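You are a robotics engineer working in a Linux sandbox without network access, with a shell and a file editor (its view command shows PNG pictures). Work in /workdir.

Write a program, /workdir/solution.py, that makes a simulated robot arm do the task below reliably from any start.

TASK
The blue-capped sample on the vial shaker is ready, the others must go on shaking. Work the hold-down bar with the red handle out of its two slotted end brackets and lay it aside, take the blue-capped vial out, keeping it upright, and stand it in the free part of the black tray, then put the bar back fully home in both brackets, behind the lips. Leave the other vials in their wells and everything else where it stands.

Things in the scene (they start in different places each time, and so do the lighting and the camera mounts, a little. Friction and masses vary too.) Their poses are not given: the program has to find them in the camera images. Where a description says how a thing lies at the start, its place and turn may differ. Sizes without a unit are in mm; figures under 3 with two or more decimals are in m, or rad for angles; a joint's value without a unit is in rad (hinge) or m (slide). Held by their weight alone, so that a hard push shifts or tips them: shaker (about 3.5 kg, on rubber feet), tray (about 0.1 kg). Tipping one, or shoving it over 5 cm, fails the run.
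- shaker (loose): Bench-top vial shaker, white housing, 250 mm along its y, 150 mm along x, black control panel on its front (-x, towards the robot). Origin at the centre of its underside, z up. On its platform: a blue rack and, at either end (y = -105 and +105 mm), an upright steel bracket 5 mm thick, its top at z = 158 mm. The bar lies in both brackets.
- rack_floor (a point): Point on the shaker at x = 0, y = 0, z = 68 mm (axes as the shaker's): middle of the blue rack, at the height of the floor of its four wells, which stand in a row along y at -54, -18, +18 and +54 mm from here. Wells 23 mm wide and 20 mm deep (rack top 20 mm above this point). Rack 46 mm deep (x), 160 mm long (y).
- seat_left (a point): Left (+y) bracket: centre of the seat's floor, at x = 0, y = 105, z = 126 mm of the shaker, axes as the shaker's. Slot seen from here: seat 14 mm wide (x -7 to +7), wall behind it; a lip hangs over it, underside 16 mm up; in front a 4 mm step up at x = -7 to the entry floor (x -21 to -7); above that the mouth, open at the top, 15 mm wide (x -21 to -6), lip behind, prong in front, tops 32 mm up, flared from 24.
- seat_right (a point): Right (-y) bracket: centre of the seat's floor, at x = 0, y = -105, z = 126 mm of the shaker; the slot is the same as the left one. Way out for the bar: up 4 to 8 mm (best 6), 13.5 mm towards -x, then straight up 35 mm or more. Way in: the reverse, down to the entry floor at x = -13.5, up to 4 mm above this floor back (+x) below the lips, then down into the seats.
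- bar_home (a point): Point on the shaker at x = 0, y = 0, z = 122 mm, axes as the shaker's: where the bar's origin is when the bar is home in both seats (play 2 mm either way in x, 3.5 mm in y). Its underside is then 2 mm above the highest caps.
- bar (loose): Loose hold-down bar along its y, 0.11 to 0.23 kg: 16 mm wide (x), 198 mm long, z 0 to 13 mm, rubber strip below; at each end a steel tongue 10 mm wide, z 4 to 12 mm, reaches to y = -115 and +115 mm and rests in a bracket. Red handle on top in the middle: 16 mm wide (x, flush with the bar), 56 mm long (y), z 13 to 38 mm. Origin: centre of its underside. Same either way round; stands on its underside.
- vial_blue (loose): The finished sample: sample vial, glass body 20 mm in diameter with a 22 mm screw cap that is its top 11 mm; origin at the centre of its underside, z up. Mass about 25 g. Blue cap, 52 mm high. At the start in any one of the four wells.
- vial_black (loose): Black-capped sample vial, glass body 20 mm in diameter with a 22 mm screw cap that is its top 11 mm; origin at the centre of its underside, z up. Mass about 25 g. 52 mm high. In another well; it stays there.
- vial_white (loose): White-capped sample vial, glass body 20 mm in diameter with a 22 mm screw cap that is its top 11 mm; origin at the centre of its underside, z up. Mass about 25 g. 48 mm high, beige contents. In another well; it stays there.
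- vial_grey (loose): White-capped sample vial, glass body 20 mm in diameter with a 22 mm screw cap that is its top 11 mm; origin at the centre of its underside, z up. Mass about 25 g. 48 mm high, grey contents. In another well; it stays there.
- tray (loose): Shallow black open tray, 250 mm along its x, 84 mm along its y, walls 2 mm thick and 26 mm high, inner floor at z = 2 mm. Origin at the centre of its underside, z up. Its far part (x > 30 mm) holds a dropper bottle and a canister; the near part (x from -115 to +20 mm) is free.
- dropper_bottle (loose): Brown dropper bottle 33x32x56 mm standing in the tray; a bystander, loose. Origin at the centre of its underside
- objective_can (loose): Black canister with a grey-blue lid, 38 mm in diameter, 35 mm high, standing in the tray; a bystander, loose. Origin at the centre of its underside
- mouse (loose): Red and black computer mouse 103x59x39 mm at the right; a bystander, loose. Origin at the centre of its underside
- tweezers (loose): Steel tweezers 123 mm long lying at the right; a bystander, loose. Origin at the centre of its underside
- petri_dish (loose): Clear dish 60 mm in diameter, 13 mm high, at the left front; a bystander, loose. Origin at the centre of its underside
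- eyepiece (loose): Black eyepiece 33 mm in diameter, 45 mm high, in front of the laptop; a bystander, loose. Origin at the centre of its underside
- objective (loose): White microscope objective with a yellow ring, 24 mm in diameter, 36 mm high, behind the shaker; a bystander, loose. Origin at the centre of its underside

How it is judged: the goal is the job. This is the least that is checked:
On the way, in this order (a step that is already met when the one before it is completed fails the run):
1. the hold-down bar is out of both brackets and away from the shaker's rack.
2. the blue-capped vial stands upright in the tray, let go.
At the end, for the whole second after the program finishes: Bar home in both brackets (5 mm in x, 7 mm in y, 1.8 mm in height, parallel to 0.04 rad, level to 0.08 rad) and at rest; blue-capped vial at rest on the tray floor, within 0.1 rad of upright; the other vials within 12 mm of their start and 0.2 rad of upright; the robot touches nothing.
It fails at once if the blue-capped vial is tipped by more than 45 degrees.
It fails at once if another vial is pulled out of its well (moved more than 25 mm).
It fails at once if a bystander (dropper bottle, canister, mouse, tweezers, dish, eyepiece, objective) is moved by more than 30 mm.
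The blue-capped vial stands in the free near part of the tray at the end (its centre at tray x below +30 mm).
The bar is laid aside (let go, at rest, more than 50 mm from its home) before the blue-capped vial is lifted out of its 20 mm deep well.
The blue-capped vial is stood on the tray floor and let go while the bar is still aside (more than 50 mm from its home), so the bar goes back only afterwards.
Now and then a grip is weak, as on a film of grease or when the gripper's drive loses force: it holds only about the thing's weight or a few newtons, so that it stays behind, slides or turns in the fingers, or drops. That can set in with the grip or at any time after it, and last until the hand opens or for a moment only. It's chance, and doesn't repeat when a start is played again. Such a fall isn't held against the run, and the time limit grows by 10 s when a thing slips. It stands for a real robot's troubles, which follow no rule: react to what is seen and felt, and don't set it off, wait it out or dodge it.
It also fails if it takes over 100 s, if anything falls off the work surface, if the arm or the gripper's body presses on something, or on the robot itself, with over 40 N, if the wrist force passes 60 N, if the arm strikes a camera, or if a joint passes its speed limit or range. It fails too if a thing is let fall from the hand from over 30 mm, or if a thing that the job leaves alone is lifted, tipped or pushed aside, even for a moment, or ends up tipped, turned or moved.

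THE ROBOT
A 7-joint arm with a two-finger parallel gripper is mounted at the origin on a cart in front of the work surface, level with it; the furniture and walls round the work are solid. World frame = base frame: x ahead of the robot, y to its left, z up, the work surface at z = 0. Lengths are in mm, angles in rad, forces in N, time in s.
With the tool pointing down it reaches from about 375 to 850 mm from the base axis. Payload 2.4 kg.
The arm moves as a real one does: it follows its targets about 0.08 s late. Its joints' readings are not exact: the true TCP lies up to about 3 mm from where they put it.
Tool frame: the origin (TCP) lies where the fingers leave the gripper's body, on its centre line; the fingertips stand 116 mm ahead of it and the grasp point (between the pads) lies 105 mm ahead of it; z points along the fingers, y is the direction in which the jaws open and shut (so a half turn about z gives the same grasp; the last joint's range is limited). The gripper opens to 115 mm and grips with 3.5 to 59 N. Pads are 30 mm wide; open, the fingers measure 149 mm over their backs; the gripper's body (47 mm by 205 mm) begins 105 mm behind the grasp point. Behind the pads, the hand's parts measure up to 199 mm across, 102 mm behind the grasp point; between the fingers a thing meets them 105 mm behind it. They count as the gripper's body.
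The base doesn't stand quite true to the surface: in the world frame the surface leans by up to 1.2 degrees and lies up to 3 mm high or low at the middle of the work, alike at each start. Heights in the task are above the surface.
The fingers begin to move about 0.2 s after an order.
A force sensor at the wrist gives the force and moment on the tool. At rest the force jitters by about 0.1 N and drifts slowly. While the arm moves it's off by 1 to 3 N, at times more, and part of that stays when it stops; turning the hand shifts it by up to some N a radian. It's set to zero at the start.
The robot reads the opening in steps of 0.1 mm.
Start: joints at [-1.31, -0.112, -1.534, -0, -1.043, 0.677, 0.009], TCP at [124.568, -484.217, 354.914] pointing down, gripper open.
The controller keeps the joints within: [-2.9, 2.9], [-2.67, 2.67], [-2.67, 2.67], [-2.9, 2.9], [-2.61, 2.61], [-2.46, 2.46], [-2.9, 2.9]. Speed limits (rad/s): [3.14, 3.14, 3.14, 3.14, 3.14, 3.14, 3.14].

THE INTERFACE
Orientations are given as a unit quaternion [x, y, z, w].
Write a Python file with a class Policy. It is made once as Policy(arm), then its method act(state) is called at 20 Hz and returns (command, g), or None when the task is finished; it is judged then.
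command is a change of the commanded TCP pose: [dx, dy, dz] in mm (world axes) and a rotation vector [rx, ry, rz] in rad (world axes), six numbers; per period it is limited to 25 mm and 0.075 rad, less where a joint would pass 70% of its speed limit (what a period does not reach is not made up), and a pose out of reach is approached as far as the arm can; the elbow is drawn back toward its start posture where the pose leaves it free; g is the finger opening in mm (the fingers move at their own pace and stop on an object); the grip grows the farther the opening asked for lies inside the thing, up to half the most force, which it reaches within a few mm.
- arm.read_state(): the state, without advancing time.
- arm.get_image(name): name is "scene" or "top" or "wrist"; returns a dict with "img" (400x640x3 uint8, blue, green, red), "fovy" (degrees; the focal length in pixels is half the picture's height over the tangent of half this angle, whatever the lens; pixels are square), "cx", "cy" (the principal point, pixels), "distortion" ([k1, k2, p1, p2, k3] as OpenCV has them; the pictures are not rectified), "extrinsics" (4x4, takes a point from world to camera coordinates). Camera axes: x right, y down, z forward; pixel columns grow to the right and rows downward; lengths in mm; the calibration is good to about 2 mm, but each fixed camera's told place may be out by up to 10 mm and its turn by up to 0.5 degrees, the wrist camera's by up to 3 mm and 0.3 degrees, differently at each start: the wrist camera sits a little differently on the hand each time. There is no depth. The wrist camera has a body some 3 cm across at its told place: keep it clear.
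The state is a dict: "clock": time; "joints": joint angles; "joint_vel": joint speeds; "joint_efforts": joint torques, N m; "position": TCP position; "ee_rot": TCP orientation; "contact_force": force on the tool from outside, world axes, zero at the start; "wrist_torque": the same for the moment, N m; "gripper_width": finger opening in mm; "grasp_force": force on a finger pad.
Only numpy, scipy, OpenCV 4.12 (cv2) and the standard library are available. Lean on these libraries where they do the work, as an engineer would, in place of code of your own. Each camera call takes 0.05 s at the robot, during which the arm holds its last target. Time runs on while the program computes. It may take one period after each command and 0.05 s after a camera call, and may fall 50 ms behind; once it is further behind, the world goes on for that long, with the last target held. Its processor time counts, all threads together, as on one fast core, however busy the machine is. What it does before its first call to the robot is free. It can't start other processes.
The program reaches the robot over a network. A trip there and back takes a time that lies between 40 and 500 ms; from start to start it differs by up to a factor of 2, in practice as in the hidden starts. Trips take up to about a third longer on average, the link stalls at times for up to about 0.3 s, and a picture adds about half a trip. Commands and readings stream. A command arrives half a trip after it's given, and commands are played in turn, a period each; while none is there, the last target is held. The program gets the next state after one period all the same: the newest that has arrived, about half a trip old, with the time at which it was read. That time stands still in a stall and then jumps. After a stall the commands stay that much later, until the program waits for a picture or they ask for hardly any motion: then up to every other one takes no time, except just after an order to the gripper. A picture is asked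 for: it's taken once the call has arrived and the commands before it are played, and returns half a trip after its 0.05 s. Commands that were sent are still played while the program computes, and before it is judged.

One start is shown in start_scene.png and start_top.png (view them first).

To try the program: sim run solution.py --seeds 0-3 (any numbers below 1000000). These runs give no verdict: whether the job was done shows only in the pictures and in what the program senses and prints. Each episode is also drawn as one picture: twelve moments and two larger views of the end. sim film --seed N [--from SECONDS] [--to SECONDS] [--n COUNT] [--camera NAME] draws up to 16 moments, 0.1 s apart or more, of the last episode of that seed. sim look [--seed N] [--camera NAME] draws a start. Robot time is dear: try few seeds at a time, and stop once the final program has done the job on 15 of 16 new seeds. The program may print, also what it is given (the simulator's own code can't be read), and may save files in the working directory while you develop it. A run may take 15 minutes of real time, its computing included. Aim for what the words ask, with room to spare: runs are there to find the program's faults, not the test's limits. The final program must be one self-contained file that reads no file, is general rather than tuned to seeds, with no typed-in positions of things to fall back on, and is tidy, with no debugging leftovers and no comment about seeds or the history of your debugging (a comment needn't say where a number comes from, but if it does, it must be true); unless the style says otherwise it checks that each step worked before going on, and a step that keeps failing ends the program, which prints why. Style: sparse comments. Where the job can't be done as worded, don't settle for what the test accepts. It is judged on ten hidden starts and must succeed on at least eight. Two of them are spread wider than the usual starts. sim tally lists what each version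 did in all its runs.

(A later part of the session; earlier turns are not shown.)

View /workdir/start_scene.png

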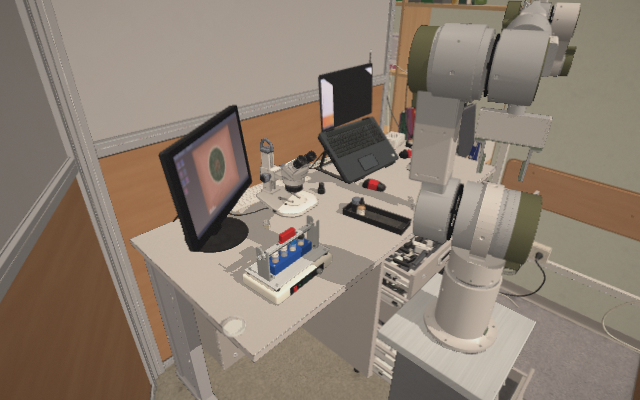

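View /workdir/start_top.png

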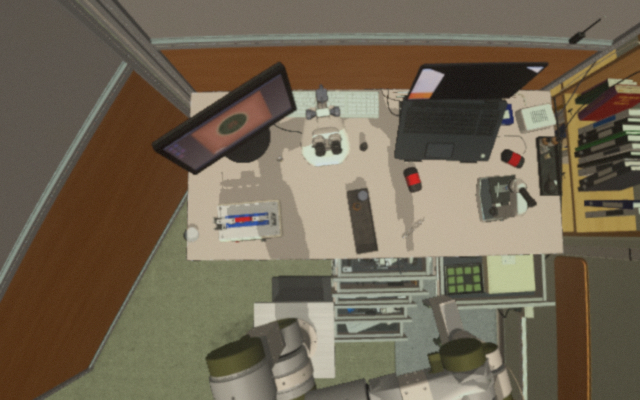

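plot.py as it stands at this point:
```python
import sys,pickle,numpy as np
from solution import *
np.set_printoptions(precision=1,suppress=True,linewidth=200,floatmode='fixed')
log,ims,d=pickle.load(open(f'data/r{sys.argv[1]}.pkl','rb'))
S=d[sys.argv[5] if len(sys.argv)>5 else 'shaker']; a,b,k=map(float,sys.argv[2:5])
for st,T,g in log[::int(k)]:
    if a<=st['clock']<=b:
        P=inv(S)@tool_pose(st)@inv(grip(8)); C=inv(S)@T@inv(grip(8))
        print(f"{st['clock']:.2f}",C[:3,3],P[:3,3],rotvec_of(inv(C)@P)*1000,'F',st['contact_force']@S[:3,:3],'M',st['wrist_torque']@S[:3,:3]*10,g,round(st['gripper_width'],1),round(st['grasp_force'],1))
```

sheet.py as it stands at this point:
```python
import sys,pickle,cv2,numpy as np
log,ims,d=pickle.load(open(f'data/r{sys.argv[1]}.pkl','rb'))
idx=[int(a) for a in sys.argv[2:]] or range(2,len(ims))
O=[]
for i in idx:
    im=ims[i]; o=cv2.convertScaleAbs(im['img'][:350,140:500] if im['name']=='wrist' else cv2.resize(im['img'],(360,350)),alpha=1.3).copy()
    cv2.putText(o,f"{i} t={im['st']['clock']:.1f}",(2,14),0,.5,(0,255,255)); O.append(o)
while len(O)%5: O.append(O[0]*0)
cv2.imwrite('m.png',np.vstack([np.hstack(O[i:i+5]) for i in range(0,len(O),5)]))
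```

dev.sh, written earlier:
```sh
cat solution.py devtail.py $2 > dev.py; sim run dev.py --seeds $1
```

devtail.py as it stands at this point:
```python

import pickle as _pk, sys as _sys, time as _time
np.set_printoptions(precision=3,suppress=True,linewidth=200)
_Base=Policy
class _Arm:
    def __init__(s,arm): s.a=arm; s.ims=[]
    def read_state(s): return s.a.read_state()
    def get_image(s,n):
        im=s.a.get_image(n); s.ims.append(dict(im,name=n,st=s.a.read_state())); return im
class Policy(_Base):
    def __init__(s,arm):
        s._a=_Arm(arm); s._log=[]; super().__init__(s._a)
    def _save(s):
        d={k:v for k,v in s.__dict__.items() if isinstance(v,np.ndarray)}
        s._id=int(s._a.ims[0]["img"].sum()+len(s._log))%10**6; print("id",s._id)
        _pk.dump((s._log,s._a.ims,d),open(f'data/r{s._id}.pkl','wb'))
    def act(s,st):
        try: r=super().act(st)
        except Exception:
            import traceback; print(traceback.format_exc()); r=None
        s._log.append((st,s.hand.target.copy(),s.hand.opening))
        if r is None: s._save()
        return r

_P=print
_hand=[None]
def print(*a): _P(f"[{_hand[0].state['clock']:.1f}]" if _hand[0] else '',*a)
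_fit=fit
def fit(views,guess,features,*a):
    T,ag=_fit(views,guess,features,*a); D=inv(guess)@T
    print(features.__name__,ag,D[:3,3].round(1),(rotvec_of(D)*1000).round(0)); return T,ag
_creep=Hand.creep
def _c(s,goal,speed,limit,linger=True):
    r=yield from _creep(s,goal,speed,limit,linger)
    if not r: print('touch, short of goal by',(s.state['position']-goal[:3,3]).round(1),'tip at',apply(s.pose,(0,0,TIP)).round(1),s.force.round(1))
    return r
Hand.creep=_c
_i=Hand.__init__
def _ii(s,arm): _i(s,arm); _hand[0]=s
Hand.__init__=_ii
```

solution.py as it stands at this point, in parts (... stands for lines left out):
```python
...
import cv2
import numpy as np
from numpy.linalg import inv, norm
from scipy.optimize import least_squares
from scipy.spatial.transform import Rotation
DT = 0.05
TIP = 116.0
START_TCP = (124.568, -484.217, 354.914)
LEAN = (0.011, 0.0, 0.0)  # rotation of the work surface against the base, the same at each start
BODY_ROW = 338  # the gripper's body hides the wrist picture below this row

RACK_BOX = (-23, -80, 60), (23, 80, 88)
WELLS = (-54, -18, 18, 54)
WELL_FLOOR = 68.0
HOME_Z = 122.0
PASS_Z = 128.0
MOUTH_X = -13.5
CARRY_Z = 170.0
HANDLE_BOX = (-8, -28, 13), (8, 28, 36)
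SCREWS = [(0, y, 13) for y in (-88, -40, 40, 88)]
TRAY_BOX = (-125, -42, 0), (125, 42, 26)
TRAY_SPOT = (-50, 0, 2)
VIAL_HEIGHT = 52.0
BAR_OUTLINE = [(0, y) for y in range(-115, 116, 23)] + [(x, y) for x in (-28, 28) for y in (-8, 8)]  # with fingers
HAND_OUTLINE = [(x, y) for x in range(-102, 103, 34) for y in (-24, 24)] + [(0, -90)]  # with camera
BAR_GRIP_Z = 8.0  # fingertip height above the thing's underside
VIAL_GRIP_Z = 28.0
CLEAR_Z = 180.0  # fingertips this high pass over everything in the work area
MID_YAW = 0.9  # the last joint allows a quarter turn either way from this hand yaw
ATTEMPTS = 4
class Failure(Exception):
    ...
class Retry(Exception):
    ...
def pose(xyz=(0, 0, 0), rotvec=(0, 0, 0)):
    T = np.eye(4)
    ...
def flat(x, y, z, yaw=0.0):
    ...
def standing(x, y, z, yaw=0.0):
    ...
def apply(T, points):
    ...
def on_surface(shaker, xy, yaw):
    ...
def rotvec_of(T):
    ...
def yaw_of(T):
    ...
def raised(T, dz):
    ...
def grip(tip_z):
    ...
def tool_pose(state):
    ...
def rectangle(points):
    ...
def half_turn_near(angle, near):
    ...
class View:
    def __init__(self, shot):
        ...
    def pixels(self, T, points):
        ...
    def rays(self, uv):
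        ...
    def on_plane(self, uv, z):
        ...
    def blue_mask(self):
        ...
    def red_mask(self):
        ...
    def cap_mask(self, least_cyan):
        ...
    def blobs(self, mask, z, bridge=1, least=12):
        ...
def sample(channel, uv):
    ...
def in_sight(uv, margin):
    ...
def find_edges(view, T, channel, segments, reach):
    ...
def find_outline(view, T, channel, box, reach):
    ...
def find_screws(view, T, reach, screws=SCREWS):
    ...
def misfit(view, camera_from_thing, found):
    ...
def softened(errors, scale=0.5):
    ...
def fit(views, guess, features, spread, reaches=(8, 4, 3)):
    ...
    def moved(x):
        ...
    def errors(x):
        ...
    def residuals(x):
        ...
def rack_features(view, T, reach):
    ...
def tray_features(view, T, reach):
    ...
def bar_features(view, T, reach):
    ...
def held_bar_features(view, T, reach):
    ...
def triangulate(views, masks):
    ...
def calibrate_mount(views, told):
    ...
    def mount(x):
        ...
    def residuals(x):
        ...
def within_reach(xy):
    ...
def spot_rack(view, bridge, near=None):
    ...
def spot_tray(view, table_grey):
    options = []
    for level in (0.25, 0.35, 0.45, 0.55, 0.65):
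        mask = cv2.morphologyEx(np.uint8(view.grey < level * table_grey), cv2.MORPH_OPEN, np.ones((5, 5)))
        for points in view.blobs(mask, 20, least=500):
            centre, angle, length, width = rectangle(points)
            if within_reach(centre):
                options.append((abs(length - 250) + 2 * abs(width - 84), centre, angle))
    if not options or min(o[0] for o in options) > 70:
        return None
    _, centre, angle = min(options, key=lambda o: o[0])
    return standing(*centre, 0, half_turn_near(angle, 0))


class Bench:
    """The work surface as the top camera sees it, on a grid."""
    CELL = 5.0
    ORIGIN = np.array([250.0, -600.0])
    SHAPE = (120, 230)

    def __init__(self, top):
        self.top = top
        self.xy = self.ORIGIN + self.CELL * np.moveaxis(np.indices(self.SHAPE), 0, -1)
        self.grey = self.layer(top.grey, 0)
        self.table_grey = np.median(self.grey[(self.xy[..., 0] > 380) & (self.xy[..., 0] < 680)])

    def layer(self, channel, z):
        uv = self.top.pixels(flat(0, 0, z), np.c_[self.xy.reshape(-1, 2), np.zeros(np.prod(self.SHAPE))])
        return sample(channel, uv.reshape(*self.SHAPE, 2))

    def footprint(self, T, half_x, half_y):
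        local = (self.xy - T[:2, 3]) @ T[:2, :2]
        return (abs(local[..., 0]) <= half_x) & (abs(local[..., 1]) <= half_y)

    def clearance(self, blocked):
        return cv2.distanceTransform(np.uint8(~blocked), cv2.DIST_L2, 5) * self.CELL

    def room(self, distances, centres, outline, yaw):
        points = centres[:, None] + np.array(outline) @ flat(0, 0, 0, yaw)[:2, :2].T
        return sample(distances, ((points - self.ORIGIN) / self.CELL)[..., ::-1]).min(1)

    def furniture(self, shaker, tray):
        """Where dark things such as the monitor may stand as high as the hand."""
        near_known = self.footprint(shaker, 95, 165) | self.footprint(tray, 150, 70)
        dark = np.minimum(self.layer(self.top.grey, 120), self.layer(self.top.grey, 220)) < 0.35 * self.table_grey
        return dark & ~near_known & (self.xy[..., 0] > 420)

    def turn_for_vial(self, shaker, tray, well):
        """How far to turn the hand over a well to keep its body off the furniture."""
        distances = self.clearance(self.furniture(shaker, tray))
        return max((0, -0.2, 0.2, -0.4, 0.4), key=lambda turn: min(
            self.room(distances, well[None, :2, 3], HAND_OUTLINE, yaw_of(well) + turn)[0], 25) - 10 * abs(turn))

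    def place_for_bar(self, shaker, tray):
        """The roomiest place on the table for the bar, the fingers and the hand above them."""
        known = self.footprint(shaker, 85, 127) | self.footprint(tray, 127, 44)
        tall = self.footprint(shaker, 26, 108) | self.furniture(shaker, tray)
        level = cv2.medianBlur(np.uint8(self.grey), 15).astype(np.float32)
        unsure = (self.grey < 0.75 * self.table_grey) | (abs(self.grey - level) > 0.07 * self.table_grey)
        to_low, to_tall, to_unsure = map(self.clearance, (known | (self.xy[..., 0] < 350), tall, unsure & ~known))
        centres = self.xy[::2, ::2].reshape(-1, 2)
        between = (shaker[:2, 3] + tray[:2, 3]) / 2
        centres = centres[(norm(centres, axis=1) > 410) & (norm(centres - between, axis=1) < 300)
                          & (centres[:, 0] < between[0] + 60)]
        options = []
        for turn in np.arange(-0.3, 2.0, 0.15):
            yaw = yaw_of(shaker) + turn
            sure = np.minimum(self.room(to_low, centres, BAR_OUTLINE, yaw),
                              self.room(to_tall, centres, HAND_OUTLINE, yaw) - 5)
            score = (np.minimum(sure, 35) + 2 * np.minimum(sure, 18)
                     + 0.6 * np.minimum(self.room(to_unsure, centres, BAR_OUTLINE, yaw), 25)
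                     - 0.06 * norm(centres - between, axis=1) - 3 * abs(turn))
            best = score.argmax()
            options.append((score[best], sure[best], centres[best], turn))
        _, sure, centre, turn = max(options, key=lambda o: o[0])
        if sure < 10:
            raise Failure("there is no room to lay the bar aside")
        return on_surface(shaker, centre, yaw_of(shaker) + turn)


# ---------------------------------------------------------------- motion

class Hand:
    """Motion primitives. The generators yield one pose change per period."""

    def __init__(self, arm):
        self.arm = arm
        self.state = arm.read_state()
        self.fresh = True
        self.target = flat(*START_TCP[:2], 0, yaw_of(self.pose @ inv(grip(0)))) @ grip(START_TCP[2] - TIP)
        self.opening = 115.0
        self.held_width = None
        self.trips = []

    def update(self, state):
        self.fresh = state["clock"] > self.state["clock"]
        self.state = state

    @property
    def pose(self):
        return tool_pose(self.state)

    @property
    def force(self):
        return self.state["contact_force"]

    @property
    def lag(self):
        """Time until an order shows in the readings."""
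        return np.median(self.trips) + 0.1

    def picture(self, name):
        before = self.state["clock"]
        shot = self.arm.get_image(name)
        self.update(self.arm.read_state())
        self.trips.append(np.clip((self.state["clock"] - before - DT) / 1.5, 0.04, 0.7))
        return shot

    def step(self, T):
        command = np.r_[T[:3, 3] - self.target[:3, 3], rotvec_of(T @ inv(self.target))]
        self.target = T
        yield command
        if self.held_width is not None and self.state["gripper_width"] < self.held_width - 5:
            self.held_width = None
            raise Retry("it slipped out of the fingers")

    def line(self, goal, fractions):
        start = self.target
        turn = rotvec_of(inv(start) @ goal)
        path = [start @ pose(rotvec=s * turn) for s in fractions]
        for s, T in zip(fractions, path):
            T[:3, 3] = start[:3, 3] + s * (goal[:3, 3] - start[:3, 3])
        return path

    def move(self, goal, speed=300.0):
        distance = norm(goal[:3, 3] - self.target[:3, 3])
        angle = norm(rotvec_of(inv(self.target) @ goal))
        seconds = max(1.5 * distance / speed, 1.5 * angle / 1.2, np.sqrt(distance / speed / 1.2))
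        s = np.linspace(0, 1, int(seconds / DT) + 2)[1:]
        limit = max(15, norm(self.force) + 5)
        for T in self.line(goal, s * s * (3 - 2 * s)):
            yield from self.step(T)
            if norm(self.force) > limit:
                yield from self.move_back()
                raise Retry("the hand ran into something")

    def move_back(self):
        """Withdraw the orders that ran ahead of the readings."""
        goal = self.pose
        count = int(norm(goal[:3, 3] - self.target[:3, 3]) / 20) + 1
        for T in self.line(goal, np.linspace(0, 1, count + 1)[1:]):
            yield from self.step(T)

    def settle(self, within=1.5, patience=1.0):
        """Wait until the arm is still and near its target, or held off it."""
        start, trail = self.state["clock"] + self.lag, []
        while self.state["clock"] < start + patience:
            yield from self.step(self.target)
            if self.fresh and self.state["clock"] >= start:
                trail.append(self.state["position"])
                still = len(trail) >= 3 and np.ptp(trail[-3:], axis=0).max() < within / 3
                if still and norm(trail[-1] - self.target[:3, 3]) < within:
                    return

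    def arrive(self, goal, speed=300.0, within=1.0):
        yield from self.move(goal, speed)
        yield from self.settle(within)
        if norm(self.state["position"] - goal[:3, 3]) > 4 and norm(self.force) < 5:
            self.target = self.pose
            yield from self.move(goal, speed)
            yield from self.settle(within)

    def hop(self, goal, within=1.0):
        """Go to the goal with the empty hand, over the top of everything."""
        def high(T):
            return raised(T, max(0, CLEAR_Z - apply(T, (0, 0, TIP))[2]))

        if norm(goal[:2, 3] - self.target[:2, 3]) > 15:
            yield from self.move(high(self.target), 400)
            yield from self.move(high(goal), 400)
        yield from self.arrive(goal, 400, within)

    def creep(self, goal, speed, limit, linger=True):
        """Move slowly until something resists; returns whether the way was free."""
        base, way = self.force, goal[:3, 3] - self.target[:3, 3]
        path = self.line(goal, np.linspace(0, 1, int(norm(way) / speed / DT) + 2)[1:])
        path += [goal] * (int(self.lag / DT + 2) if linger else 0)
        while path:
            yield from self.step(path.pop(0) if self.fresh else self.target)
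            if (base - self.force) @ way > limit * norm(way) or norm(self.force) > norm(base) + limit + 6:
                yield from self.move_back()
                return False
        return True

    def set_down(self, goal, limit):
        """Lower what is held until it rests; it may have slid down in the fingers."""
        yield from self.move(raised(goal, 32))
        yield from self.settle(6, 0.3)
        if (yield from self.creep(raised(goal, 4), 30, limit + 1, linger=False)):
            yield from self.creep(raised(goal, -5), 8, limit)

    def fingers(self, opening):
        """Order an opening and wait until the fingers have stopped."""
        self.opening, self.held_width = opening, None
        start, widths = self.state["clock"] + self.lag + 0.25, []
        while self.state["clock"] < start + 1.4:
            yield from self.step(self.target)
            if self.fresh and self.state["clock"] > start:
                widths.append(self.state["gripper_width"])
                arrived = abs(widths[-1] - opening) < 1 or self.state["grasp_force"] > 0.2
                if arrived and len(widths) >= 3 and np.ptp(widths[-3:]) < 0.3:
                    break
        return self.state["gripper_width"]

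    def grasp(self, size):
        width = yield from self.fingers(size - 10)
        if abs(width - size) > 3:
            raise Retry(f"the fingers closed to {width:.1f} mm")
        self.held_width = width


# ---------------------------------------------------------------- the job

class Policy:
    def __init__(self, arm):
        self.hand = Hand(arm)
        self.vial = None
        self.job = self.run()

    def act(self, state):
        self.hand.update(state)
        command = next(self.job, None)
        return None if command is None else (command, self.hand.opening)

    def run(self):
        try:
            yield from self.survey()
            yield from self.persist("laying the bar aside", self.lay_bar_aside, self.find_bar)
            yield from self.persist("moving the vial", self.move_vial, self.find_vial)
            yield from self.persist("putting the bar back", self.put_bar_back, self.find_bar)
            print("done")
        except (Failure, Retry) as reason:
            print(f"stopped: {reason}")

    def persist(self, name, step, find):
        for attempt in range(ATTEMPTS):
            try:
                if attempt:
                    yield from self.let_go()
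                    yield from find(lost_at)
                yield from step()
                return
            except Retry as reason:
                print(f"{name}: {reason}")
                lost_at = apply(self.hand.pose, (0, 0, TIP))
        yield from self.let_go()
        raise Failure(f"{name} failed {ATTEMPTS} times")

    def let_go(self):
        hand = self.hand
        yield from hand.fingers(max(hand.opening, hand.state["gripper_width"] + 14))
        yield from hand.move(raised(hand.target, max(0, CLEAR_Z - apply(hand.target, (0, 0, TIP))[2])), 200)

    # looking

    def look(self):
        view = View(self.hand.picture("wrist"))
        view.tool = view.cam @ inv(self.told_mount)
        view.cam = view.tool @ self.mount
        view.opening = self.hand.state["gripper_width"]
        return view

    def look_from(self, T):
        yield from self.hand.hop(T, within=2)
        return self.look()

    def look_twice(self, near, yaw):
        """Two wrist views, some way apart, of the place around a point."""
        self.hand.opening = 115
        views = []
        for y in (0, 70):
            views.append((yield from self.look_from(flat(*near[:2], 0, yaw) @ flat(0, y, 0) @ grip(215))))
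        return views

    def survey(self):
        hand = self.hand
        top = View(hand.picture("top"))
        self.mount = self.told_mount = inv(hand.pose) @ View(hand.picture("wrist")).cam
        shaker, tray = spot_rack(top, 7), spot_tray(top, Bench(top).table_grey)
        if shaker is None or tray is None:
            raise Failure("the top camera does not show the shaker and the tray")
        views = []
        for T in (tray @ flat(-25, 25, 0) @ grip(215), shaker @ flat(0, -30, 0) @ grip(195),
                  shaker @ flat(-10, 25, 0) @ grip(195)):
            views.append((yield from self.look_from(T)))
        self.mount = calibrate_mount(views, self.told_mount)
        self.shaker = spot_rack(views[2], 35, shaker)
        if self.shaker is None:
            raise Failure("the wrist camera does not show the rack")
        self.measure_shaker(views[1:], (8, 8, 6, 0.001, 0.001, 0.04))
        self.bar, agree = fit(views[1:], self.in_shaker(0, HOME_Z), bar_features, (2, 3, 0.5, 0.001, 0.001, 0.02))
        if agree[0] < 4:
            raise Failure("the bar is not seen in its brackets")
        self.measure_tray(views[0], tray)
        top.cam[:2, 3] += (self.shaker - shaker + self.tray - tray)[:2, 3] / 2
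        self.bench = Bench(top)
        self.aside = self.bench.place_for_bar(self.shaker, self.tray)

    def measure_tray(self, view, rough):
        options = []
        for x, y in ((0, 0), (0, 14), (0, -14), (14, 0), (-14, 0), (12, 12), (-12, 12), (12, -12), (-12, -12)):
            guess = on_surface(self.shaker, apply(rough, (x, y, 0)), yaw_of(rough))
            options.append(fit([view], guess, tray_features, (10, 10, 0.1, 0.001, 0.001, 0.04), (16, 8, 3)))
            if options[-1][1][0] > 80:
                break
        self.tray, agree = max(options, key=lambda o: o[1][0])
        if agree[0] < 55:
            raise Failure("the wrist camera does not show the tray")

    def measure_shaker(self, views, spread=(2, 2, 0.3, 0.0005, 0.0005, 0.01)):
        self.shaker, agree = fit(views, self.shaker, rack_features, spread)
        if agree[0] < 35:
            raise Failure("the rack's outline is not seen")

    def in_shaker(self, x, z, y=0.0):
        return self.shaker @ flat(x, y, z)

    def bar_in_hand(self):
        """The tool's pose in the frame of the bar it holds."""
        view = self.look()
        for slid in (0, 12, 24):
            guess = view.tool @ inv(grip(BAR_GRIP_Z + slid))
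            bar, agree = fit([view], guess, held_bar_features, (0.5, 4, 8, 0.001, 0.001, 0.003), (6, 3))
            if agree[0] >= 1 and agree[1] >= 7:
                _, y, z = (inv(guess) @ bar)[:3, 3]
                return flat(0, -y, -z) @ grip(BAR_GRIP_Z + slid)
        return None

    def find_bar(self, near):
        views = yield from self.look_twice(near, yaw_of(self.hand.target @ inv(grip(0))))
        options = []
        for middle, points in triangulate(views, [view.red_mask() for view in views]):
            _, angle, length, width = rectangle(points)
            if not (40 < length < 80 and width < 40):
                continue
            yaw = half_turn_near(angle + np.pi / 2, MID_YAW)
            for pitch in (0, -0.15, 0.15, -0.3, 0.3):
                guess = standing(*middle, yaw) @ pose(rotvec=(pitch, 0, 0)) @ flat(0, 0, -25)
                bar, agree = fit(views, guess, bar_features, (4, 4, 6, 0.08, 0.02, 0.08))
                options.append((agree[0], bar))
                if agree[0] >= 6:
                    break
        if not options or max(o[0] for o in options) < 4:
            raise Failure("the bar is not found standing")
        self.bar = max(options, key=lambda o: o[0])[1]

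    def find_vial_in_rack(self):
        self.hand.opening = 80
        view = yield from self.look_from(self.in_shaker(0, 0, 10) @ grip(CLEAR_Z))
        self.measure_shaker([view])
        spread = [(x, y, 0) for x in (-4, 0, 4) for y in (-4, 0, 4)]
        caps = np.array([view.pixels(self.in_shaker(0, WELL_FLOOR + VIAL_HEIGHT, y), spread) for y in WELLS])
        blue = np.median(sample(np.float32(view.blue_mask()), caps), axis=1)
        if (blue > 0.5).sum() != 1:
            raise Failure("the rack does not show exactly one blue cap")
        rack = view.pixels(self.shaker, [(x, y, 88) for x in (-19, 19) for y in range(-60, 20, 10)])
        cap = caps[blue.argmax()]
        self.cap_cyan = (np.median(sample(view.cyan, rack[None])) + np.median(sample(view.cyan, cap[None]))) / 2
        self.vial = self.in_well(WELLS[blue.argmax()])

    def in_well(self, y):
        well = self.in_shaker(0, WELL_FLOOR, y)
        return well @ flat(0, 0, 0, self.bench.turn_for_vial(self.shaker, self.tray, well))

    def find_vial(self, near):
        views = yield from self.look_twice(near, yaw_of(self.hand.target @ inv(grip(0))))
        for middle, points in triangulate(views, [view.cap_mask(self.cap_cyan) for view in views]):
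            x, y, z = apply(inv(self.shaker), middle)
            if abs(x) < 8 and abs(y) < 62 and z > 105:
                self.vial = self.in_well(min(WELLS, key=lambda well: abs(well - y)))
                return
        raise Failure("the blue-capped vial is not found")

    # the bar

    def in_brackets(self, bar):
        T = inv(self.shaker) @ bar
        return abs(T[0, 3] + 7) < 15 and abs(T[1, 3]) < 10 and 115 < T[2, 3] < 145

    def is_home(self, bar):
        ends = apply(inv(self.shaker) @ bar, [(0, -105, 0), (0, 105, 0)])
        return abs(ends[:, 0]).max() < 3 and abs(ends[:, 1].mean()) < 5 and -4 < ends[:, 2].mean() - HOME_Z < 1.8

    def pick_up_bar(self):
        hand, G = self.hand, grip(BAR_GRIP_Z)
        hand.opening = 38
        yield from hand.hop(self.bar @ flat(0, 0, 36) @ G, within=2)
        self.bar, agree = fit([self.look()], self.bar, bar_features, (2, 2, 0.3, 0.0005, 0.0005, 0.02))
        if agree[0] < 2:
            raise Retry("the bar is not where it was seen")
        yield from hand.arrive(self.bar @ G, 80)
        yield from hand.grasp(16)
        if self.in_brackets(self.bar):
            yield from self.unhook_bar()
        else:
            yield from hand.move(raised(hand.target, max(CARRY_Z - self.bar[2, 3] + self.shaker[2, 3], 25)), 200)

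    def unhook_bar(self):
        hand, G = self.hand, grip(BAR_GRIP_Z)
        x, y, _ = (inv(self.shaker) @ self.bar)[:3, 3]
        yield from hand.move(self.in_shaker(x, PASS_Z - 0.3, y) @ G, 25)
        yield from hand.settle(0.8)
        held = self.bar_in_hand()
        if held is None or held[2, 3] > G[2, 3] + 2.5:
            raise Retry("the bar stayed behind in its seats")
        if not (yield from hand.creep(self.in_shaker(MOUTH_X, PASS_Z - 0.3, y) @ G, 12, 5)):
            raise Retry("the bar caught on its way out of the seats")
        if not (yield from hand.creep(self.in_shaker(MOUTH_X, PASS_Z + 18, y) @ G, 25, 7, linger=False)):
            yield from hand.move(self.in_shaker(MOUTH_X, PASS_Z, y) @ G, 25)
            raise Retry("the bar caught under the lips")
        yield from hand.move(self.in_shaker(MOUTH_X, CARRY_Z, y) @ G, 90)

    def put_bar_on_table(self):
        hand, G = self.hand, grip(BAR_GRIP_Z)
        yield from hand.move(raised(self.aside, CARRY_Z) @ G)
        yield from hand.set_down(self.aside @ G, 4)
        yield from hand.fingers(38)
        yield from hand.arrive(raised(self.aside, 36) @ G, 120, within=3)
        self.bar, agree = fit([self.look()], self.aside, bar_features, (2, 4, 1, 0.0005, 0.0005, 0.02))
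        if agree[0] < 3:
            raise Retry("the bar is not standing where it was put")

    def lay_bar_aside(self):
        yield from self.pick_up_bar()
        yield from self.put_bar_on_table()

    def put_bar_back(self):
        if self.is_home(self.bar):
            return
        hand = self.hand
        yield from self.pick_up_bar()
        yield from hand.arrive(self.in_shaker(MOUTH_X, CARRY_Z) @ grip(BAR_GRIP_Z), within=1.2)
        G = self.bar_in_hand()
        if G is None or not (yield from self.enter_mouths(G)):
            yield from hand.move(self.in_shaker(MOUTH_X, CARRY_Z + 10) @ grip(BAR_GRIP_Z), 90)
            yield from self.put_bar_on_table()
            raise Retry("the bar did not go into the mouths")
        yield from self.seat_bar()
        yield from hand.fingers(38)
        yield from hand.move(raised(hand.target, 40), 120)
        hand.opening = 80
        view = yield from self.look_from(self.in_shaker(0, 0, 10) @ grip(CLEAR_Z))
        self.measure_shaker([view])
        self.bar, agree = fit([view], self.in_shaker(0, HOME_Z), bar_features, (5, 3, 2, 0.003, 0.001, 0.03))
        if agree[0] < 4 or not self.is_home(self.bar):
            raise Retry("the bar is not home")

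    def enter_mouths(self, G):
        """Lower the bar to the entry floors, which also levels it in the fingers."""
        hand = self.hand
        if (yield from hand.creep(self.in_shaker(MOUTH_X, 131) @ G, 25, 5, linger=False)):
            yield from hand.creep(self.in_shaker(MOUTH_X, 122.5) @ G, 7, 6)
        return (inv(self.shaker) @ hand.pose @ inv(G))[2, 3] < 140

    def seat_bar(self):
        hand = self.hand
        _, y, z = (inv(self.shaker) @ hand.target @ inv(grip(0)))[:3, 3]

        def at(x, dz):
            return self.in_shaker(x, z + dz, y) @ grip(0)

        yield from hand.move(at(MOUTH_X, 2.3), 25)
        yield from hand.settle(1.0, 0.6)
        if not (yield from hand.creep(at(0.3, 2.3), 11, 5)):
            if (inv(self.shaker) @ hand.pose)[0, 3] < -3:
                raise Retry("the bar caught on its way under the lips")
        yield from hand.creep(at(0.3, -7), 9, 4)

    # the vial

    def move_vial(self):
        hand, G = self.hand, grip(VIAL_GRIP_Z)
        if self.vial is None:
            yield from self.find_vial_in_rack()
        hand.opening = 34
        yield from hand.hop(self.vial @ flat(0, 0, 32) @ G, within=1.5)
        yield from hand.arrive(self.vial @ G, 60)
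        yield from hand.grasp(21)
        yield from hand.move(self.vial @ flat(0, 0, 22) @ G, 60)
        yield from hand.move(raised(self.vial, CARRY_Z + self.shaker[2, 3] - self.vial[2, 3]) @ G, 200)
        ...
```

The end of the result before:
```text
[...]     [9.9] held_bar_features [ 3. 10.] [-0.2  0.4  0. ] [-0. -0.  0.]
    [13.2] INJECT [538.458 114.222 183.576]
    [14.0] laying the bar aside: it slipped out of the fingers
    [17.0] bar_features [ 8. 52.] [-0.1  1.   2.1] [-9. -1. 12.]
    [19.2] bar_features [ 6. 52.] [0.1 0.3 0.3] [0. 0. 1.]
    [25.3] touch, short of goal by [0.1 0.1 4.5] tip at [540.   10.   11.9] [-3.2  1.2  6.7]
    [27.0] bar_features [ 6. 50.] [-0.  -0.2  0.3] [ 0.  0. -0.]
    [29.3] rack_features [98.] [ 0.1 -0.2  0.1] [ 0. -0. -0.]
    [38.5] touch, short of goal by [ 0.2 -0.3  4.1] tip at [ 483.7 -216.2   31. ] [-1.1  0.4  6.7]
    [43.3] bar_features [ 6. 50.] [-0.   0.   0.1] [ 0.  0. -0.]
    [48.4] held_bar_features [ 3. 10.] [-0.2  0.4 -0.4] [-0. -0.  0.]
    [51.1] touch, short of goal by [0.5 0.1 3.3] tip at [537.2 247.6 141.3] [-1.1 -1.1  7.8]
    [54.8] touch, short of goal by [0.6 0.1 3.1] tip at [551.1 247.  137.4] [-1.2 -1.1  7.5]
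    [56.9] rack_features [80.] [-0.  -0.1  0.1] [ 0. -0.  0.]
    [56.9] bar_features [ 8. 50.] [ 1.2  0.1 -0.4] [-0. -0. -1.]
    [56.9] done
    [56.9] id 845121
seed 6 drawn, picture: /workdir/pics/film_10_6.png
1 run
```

```bash
cd /workdir; python3 plot.py 921380 9.2 13 1; python3 sheet.py 921380 5 6 7 8 9 10 11 12 13 14; cp m.png m2.png; python3 sheet.py 845121 6 7 8 9 10
```

View /workdir/m2.png

View /workdir/m.png

```text
9.24 [ -1.4  -0.5 122.2] [ -1.4  -0.3 121.2] [ 0.4 -0.1 -0.6] F [0.3 0.0 0.3] M [-0.2 -0.1  0.2] 6 15.9 29.5
9.29 [ -1.4  -0.5 122.9] [ -1.3  -0.2 121.2] [ 0.5 -0.1 -1.1] F [ 0.4 -0.0 -0.0] M [-0.1 -0.2  0.2] 6 15.9 29.5
9.34 [ -1.4  -0.5 123.7] [ -1.4  -0.3 121.2] [ 0.5 -0.1 -1.8] F [0.3 0.1 0.1] M [-0.1 -0.0  0.3] 6 15.9 29.5
9.39 [ -1.4  -0.5 124.6] [ -1.4  -0.3 121.2] [ 0.4 -0.1 -2.6] F [ 0.4 -0.0  0.1] M [-0.1 -0.0  0.2] 6 15.9 29.5
9.44 [ -1.4  -0.5 125.6] [ -1.4  -0.2 121.3] [ 0.5 -0.2 -3.3] F [0.3 0.1 0.1] M [ 0.0 -0.0  0.2] 6 15.9 29.5
9.49 [ -1.4  -0.5 126.4] [ -1.4  -0.2 121.2] [ 0.5 -0.1 -4.0] F [0.4 0.1 0.2] M [-0.0 -0.1  0.2] 6 15.9 29.5
9.54 [ -1.4  -0.5 127.1] [ -1.4  -0.3 121.2] [ 0.5 -0.1 -4.4] F [ 0.9  0.1 -0.9] M [ 0.4 -1.3 -0.1] 6 15.9 29.5
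9.59 [ -1.4  -0.5 127.5] [ -1.8  -0.4 121.3] [ 0.0  1.0 -3.8] F [ 0.0 -0.3 -1.6] M [ 0.3 -0.1  0.1] 6 15.9 29.5
9.64 [ -1.4  -0.5 127.7] [ -2.0  -0.5 121.7] [-0.2  1.6 -3.1] F [ 0.4 -0.1 -2.2] M [-0.0 -0.2  0.1] 6 15.9 29.5
9.69 [ -1.4  -0.5 127.7] [ -1.9  -0.5 122.8] [-0.3  1.7 -2.3] F [ 0.7  0.0 -1.7] M [-0.0 -0.3  0.1] 6 15.9 29.5
9.74 [ -1.4  -0.5 127.7] [ -1.7  -0.5 124.0] [-0.5  1.4 -1.5] F [ 1.2 -0.2 -1.8] M [ 0.0 -0.5  0.1] 6 15.9 29.5
9.79 [ -1.4  -0.5 127.7] [ -1.4  -0.5 124.7] [-0.6  1.2 -1.0] F [ 0.9 -0.3 -1.8] M [ 0.2 -0.7  0.1] 6 15.9 29.5
9.84 [ -1.4  -0.5 127.7] [ -1.5  -0.5 125.1] [-0.8  1.6 -0.7] F [ 0.4  0.0 -2.0] M [ 0.1 -0.5  0.0] 6 15.9 29.5
9.89 [ -1.4  -0.5 127.7] [ -1.8  -0.6 125.5] [-1.0  2.1 -0.5] F [ 0.1  0.3 -1.9] M [ 0.1 -0.1  0.1] 6 15.9 29.5
9.94 [ -1.4  -0.5 127.7] [ -1.8  -0.6 125.9] [-0.9  1.8 -0.4] F [ 0.1  0.1 -2.4] M [ 0.1 -0.4  0.1] 6 15.9 29.5
9.99 [ -1.4  -0.5 127.7] [ -1.6  -0.5 126.3] [-0.6  1.2 -0.4] F [ 0.6 -0.0 -2.1] M [ 0.1 -0.6  0.1] 6 15.9 29.5
10.04 [ -1.4  -0.5 127.7] [ -1.5  -0.5 126.7] [-0.4  0.8 -0.3] F [ 0.3 -0.1 -1.8] M [ 0.1 -0.5  0.1] 6 15.9 29.5
10.09 [ -1.4  -0.5 127.7] [ -1.5  -0.4 127.0] [-0.3  0.5 -0.3] F [ 0.4  0.2 -2.0] M [ 0.2 -0.5  0.1] 6 15.9 29.5
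10.14 [ -1.4  -0.5 127.7] [ -1.4  -0.4 127.2] [-0.2  0.3 -0.3] F [ 0.7  0.2 -2.2] M [ 0.2 -0.6  0.2] 6 15.9 29.5
10.19 [ -1.4  -0.5 127.7] [ -1.4  -0.4 127.3] [-0.1  0.1 -0.3] F [ 0.6  0.1 -2.3] M [ 0.1 -0.5  0.1] 6 15.9 29.5
10.24 [ -2.0  -0.5 127.7] [ -1.4  -0.4 127.4] [-0.0 -0.0 -0.2] F [ 0.5 -0.1 -2.4] M [ 0.1 -0.5  0.2] 6 15.9 29.5
10.50 [ -2.5  -0.5 127.7] [ -1.5  -0.4 127.6] [-0.1  0.1 -0.2] F [ 0.5  0.3 -2.3] M [ 0.2 -0.5  0.0] 6 15.9 29.5
10.55 [ -3.1  -0.5 127.7] [ -1.5  -0.4 127.6] [-0.1  0.1 -0.2] F [ 0.5  0.2 -2.3] M [ 0.1 -0.6  0.1] 6 15.9 29.5
10.60 [ -3.7  -0.5 127.7] [ -1.5  -0.4 127.6] [-0.1  0.1 -0.2] F [ 0.4  0.1 -2.4] M [ 0.1 -0.5  0.1] 6 15.9 29.5
10.65 [ -4.3  -0.5 127.7] [ -1.5  -0.5 127.8] [ 0.0 -0.1 -0.2] F [ 0.6  0.5 -2.9] M [ 0.3 -0.8 -0.0] 6 15.9 29.5
10.70 [ -4.9  -0.5 127.7] [ -1.8  -0.6 128.4] [ 0.0 -0.1 -0.2] F [-0.1 -0.2 -2.7] M [-0.2 -0.1  0.1] 6 15.9 29.5
10.75 [ -1.7  -0.5 129.4] [ -1.7  -0.5 129.4] [-0.0  0.0 -0.0] F [  1.6   0.4 -15.2] M [ 0.1 -1.9 -0.0] 6 15.9 29.5
10.80 [ -1.7  -0.5 129.4] [ -2.4  -0.3 129.3] [0.1 0.8 0.4] F [ 0.6  0.8 -7.2] M [ 0.6 -1.1  0.0] 29.875 15.9 29.5
10.85 [ -1.7  -0.5 129.4] [ -2.8  -0.3 129.3] [-0.0  0.1  0.5] F [ 2.0  0.1 -7.9] M [ 0.2 -3.6  0.0] 29.875 15.9 29.5
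10.90 [ -1.7  -0.5 129.4] [ -4.1  -0.4 129.3] [-0.5  1.7  0.5] F [ 0.0 -0.2 -6.5] M [ 0.7 -1.7  0.1] 29.875 15.9 29.5
10.95 [ -1.7  -0.5 129.4] [ -4.3  -0.4 129.3] [-0.8  2.4  0.6] F [-0.1 -0.2 -3.9] M [0.1 0.7 0.1] 29.875 15.9 29.5
11.00 [ -1.7  -0.5 129.4] [ -4.0  -0.4 129.3] [-0.3  1.8  0.3] F [ 0.6  0.7 -8.1] M [ 2.2 -0.8  0.0] 29.875 15.9 29.5
11.05 [ -1.7  -0.5 129.4] [ -4.0  -0.4 129.3] [-0.6  1.8  0.4] F [ 0.9 -0.2 -7.0] M [-0.1 -1.2 -0.1] 29.875 15.9 29.5
11.10 [ -1.7  -0.5 129.4] [ -4.0  -0.4 129.3] [-0.4  1.9  0.3] F [ 0.6  0.4 -8.1] M [ 1.4 -0.7  0.1] 29.875 15.9 29.5
11.15 [ -1.7  -0.5 129.4] [ -3.6  -0.3 130.0] [-0.2  1.0  0.4] F [-0.2 -0.2 -2.9] M [-1.1 -1.8  0.1] 29.875 17.9 1.4
11.20 [ -1.7  -0.5 129.4] [ -2.0   0.4 131.9] [ 1.5 -2.9  0.5] F [ 0.6  0.1 -0.3] M [-0.1 -1.6  0.2] 29.875 22.6 0.6
11.25 [ -1.7  -0.5 129.4] [ -1.1   0.7 132.8] [ 2.0 -4.8  0.8] F [1.1 0.4 0.6] M [ 0.3 -1.3  0.2] 29.875 27.2 0.1
11.30 [ -1.7  -0.5 129.4] [ -1.3   0.6 132.3] [ 1.7 -4.0  0.8] F [0.5 0.8 0.5] M [ 1.0 -1.9  0.2] 29.875 29.0 0.5
11.35 [ -1.7  -0.5 129.4] [ -1.0   0.6 131.8] [ 1.5 -4.0  0.8] F [2.1 0.4 1.1] M [ 0.7 -3.8  0.1] 29.875 29.5 0.7
11.40 [ -1.7  -0.5 129.4] [ -0.9   0.6 131.5] [ 1.4 -3.9  0.8] F [2.0 0.5 1.2] M [ 1.0 -4.1  0.1] 29.875 29.8 0.8
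11.45 [ -1.7  -0.5 129.4] [ -0.8   0.6 131.3] [ 1.3 -3.9  0.9] F [2.1 0.3 2.0] M [ 0.3 -5.1  0.0] 29.875 29.9 1.0
11.50 [ -1.7  -0.4 130.9] [ -0.5   0.6 131.0] [ 1.3 -4.2  0.8] F [2.5 0.4 2.0] M [ 0.4 -5.6  0.1] 29.875 29.9 1.1
11.55 [ -1.7  -0.4 135.0] [ -0.4   0.6 130.9] [ 1.2 -4.2  0.8] F [2.8 0.1 2.2] M [ 0.3 -5.9  0.0] 29.875 29.9 1.2
11.60 [ -1.7  -0.3 140.7] [ -0.3   0.6 130.9] [ 1.1 -4.2  0.9] F [2.5 0.4 2.3] M [ 0.4 -5.8 -0.0] 29.875 29.9 1.1
11.65 [ -1.8  -0.3 147.2] [ -0.3   0.6 130.8] [ 1.0 -4.2  0.9] F [3.0 0.3 2.3] M [ 0.5 -5.9  0.1] 29.875 29.9 1.2
11.70 [ -1.8  -0.2 153.7] [ -0.3   0.6 131.0] [ 1.0 -3.9  0.9] F [2.3 0.2 1.6] M [ 0.4 -4.6  0.0] 29.875 29.9 0.9
11.75 [ -1.8  -0.1 159.4] [ -1.0   0.6 131.8] [ 0.3 -1.7  1.0] F [ 0.6 -0.2 -1.6] M [ 0.5 -1.2  0.1] 29.875 29.9 0.2
11.80 [ -1.8  -0.1 163.5] [ -2.4   0.1 134.1] [-1.8  3.1  1.2] F [-0.3 -0.7 -1.3] M [ 0.2 -0.6  0.0] 29.875 29.9 0.1
11.85 [ -1.8  -0.1 165.0] [ -3.3  -0.4 138.6] [-3.3  6.3  1.1] F [ 0.7 -1.0 -0.6] M [-0.0 -0.5  0.0] 29.875 29.9 0.1
11.90 [ -1.8  -0.0 167.6] [ -3.1  -0.4 145.5] [-2.4  5.9  1.1] F [ 0.4 -1.9 -1.1] M [-0.2 -0.5  0.1] 115 29.9 0.1
11.95 [ -2.0   0.1 174.1] [ -1.9   0.4 153.6] [1.3 2.4 1.5] F [ 0.2 -0.2  0.4] M [ 0.2 -0.3 -0.0] 115 29.9 0.0
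12.00 [ -2.2   0.2 182.5] [ -0.6   1.1 160.9] [ 5.9 -1.8  1.7] F [ 0.8 -0.2  1.0] M [ 0.2 -0.4  0.1] 115 29.9 0.0
12.05 [ -2.3   0.3 190.9] [  0.4   1.4 165.6] [ 9.9 -5.0  1.4] F [1.2 0.8 1.7] M [ 0.4 -0.9  0.1] 115 29.9 0.0
12.10 [ -2.5   0.4 197.4] [ -0.2   0.9 167.6] [11.4 -3.5  1.2] F [1.6 0.7 0.5] M [ 0.2 -1.2  0.1] 115 29.9 0.0
12.15 [ -2.5   0.4 200.0] [ -3.0  -0.1 169.2] [8.9 3.9 0.3] F [ 0.3  0.4 -0.5] M [0.2 0.1 0.1] 115 29.9 0.0
12.20 [ -2.5   0.4 200.0] [ -4.9  -1.7 174.1] [ 4.5  9.5 -1.4] F [ 0.1 -0.5 -1.1] M [ 0.2  1.0 -0.1] 115 29.9 0.0
12.25 [ -2.5   0.4 200.0] [ -3.5  -2.8 183.1] [ 1.9  7.0 -3.6] F [ 1.2 -0.0 -0.6] M [-0.7  0.3  0.2] 115 31.9 0.0
12.30 [ -2.5   0.4 200.0] [ -0.6  -2.3 193.7] [ 2.0 -0.8 -4.4] F [-0.5  1.1  1.6] M [-0.3 -0.6  0.1] 115 36.6 0.0
12.35 [ -2.5   0.4 200.0] [  1.5  -0.7 201.7] [ 3.9 -7.9 -3.8] F [1.2 1.2 3.5] M [ 0.5 -0.8  0.0] 115 42.4 0.0
12.40 [ -2.5   0.4 200.0] [  1.9   0.3 204.8] [  4.8 -10.3  -3.0] F [1.4 0.4 3.0] M [ 0.6 -1.1  0.2] 115 48.4 0.0
12.45 [ -2.5   0.4 200.0] [  0.2  -0.1 203.3] [ 2.9 -6.1 -2.7] F [ 0.6 -0.3  0.0] M [ 0.1 -0.8  0.1] 115 54.5 0.0
12.50 [ -2.5   0.4 200.0] [ -1.8  -0.7 201.3] [ 0.6 -0.5 -2.5] F [-0.1 -0.2 -1.6] M [-0.2  0.4  0.1] 115 60.6 0.0
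12.55 [ -2.5   0.4 200.0] [ -1.7  -0.4 202.1] [ 1.0 -1.5 -2.1] F [-0.3 -0.6 -1.5] M [-0.1  0.6  0.1] 115 66.9 0.0
12.60 [ -2.5   0.4 200.0] [ -0.4   0.5 204.0] [ 2.7 -5.8 -1.6] F [1.0 0.6 1.6] M [ 0.4 -1.1  0.1] 115 73.0 0.0
12.65 [ -2.5   0.4 200.0] [ -1.1   0.5 203.4] [ 2.1 -4.2 -1.1] F [ 0.5 -0.5  0.6] M [ 0.1 -0.2  0.2] 115 79.2 0.0
12.70 [ -2.5   0.4 200.0] [ -2.1   0.3 201.8] [ 1.0 -1.3 -0.9] F [ 0.4  0.2 -1.0] M [ 0.1 -0.1  0.1] 115 85.5 0.0
12.75 [ -2.5   0.4 200.0] [ -2.5   0.2 201.4] [ 0.5 -0.5 -0.7] F [ 0.2 -0.1 -0.6] M [-0.1  0.2  0.2] 115 91.6 0.0
12.80 [ -2.5   0.4 200.0] [ -2.2   0.5 202.0] [ 1.1 -1.9 -0.5] F [0.7 0.1 0.6] M [ 0.1 -0.2 -0.0] 115 97.9 0.0
12.85 [ -2.5   0.4 200.0] [ -2.1   0.6 202.1] [ 1.2 -2.2 -0.4] F [0.7 0.3 0.7] M [ 0.3 -0.4  0.1] 115 104.0 0.0
12.90 [ -2.5   0.4 200.0] [ -2.6   0.4 201.5] [ 0.6 -0.8 -0.3] F [-0.1  0.0 -0.6] M [ 0.1 -0.0  0.1] 115 110.1 0.0
```

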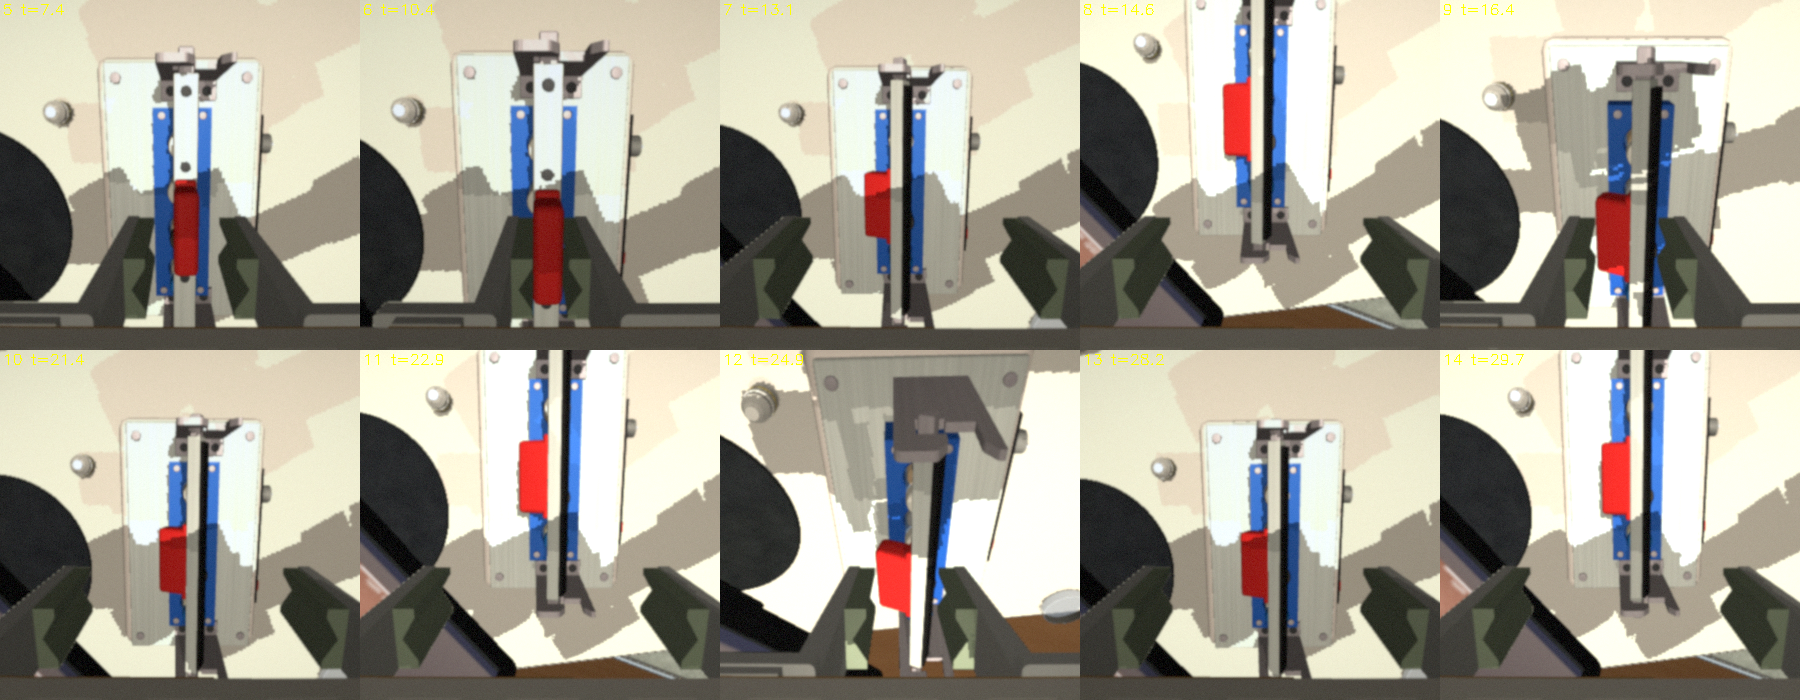

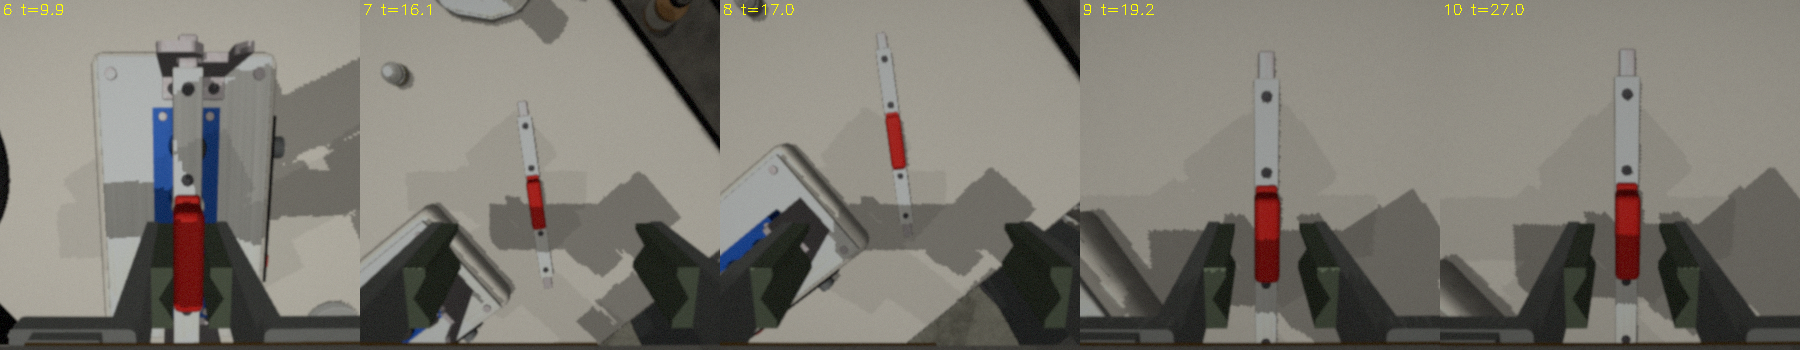

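```bash
cd /workdir; python3 - <<'E'
h=open('head.py').read()
h=h.replace("PASS_Z = 128.0\n","ENTRY_Z = 126.0\n")
open('head.py','w').write(h)
t=open('tail.py').read()
old=t[t.index("    def unhook_bar"):t.index("    def put_bar_on_table")]
t=t.replace(old,'''    def unhook_bar(self):
        hand, before = self.hand, self.hand.pose
        x, y, z = (inv(self.shaker) @ self.bar)[:3, 3]
        rest = HOME_Z if x > -3 else z
        G = grip((inv(self.shaker) @ before @ inv(grip(0)))[2, 3] - rest)

        def at(x, z):
            return self.in_shaker(x, z, y) @ G

        yield from hand.move(at(x, ENTRY_Z + 2), 25)
        yield from hand.settle(0.8)
        held = self.bar_in_hand()
        if held is None or held[2, 3] > G[2, 3] + 3 or hand.weak:
            yield from hand.creep(before, 15, 4)
            raise Retry("the grip does not lift the bar")
        # The elbow sticks as it reverses, which makes the hand rise: aim low.
        yield from hand.step(at(x, ENTRY_Z + 0.6))
        if not (yield from hand.creep(at(MOUTH_X, ENTRY_Z + 1.2), 12, 5, aside=20)):
            yield from hand.creep(at(x, ENTRY_Z + 2), 12, 5, aside=20)
            yield from hand.creep(before, 15, 4)
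            raise Retry("the bar caught on its way out of the seats")
        if hand.weak or not (yield from hand.creep(at(MOUTH_X, ENTRY_Z + 20), 25, 8, linger=False)):
            yield from hand.creep(at(MOUTH_X, ENTRY_Z - 1), 15, 4)
            raise Retry("the bar did not come up through the mouths")
        yield from hand.move(at(MOUTH_X, CARRY_Z), 90)

''')
old=t[t.index("    def seat_bar"):t.index("    # the vial")]
t=t.replace(old,'''    def seat_bar(self):
        hand = self.hand
        _, y, entry = (inv(self.shaker) @ hand.target @ inv(grip(0)))[:3, 3]

        def at(x, dz):
            return self.in_shaker(x, entry + dz, y) @ grip(0)

        def offset():
            return apply(inv(at(0, 0) @ inv(grip(0))) @ hand.pose, (0, 0, TIP))

        yield from hand.move(at(MOUTH_X, 2.8), 25)
        yield from hand.settle(1.0, 0.3)
        if not (yield from hand.creep(at(0, 2.3), 11, 5, aside=20)) and offset()[0] < -2:
            yield from hand.creep(at(MOUTH_X, 2.3), 15, 5, aside=20)
            yield from hand.creep(at(MOUTH_X, -1), 10, 3)
            raise Retry("the bar caught on its way under the lips")
        if not (yield from hand.creep(at(0, -7), 9, 3.5)) and offset()[2] > -2:
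            yield from hand.creep(at(2.5, 0), 6, 4)
            yield from hand.creep(at(1, -7), 9, 3.5)

''')
t=t.replace('''    def creep(self, goal, speed, limit, linger=True):
        """Move slowly until something resists; returns whether the way was free."""''','''    def creep(self, goal, speed, limit, aside=12, linger=True):
        """Move slowly until the force against the motion, or in all, grows too large.

        Returns whether the way was free.
        """''')
t=t.replace("norm(base) + limit + 6:","norm(base) + aside:")
t=t.replace('''    @property
    def lag(self):''','''    @property
    def weak(self):
        return self.state["grasp_force"] < 15

    @property
    def lag(self):''')
t=t.replace('''        width = yield from self.fingers(size - 10)
        if abs(width - size) > 3:
            raise Retry(f"the fingers closed to {width:.1f} mm")
''','''        width = yield from self.fingers(size - 10)
        if abs(width - size) < 3 and self.weak:
            yield from self.fingers(size + 8)
            width = yield from self.fingers(size - 10)
        if abs(width - size) > 3:
            raise Retry(f"the fingers closed to {width:.1f} mm")
''')
t=t.replace('''                options.append((agree[0], bar))
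                if agree[0] >= 6:
                    break''','''                if agree[1] >= 25:
                    options.append((agree[0], bar))
                    if agree[0] >= 6:
                        break''')
open('tail.py','w').write(t)
d=open('devtail.py').read()
d=d.replace("def _c(s,goal,speed,limit,linger=True):","def _c(s,goal,*a,**k):").replace("_creep(s,goal,speed,limit,linger)","_creep(s,goal,*a,**k)")
d+='''
_st=Hand.update
def _u(s,st):
    if s.held_width is not None and s.state['grasp_force']>=20>st['grasp_force']: print('WEAK',st['grasp_force'])
    _st(s,st)
Hand.update=_u
'''
open('devtail.py','w').write(d)
E
cat head.py tail.py > solution.py; sh dev.sh 5 i1.py
```

```text
seed 5: ran (31.65 s, 0.14 s of it while the program computed)
  peaks (forces smoothed over 0.04 s; joint_speed as a share of its limit): {'wrist_N': 10.38, 'joint_speed': 0.57}
  printed:
    [6.1] rack_features [80.5] [-0.4 -0.6  7. ] [ 0. -0.  2.]
    [6.1] bar_features [ 7.  49.5] [-1.3 -0.6 -0.4] [ 0. -0. -5.]
    [6.1] tray_features [93.] [ 3.6 -4.1 -0.1] [-0. -0.  8.]
    [7.2] bar_features [ 6. 49.] [-0.   0.1  0.3] [ 0. -0.  1.]
    [10.3] held_bar_features [ 4. 10.] [-0.   0.4 -0. ] [-0. -0.  0.]
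    [17.1] touch, short of goal by [0.1 0.  3.9] tip at [530.  -40.1  11.3] [-2.5  0.7  5.3]
    [19.0] bar_features [ 6. 50.] [-0.1 -0.2 -0.3] [ 0. -0.  0.]
    [21.1] rack_features [98.] [ 0.1 -0.2 -0.1] [-0.  0. -0.]
    [26.7] INJECT [514.775  40.29  203.922]
    [27.0] WEAK 0.0
    [27.5] moving the vial: it slipped out of the fingers
    [30.3] stopped: the blue-capped vial is not found
    [30.3] id 921344
seed 5 drawn, picture: /workdir/pics/film_11_5.png
1 run
```

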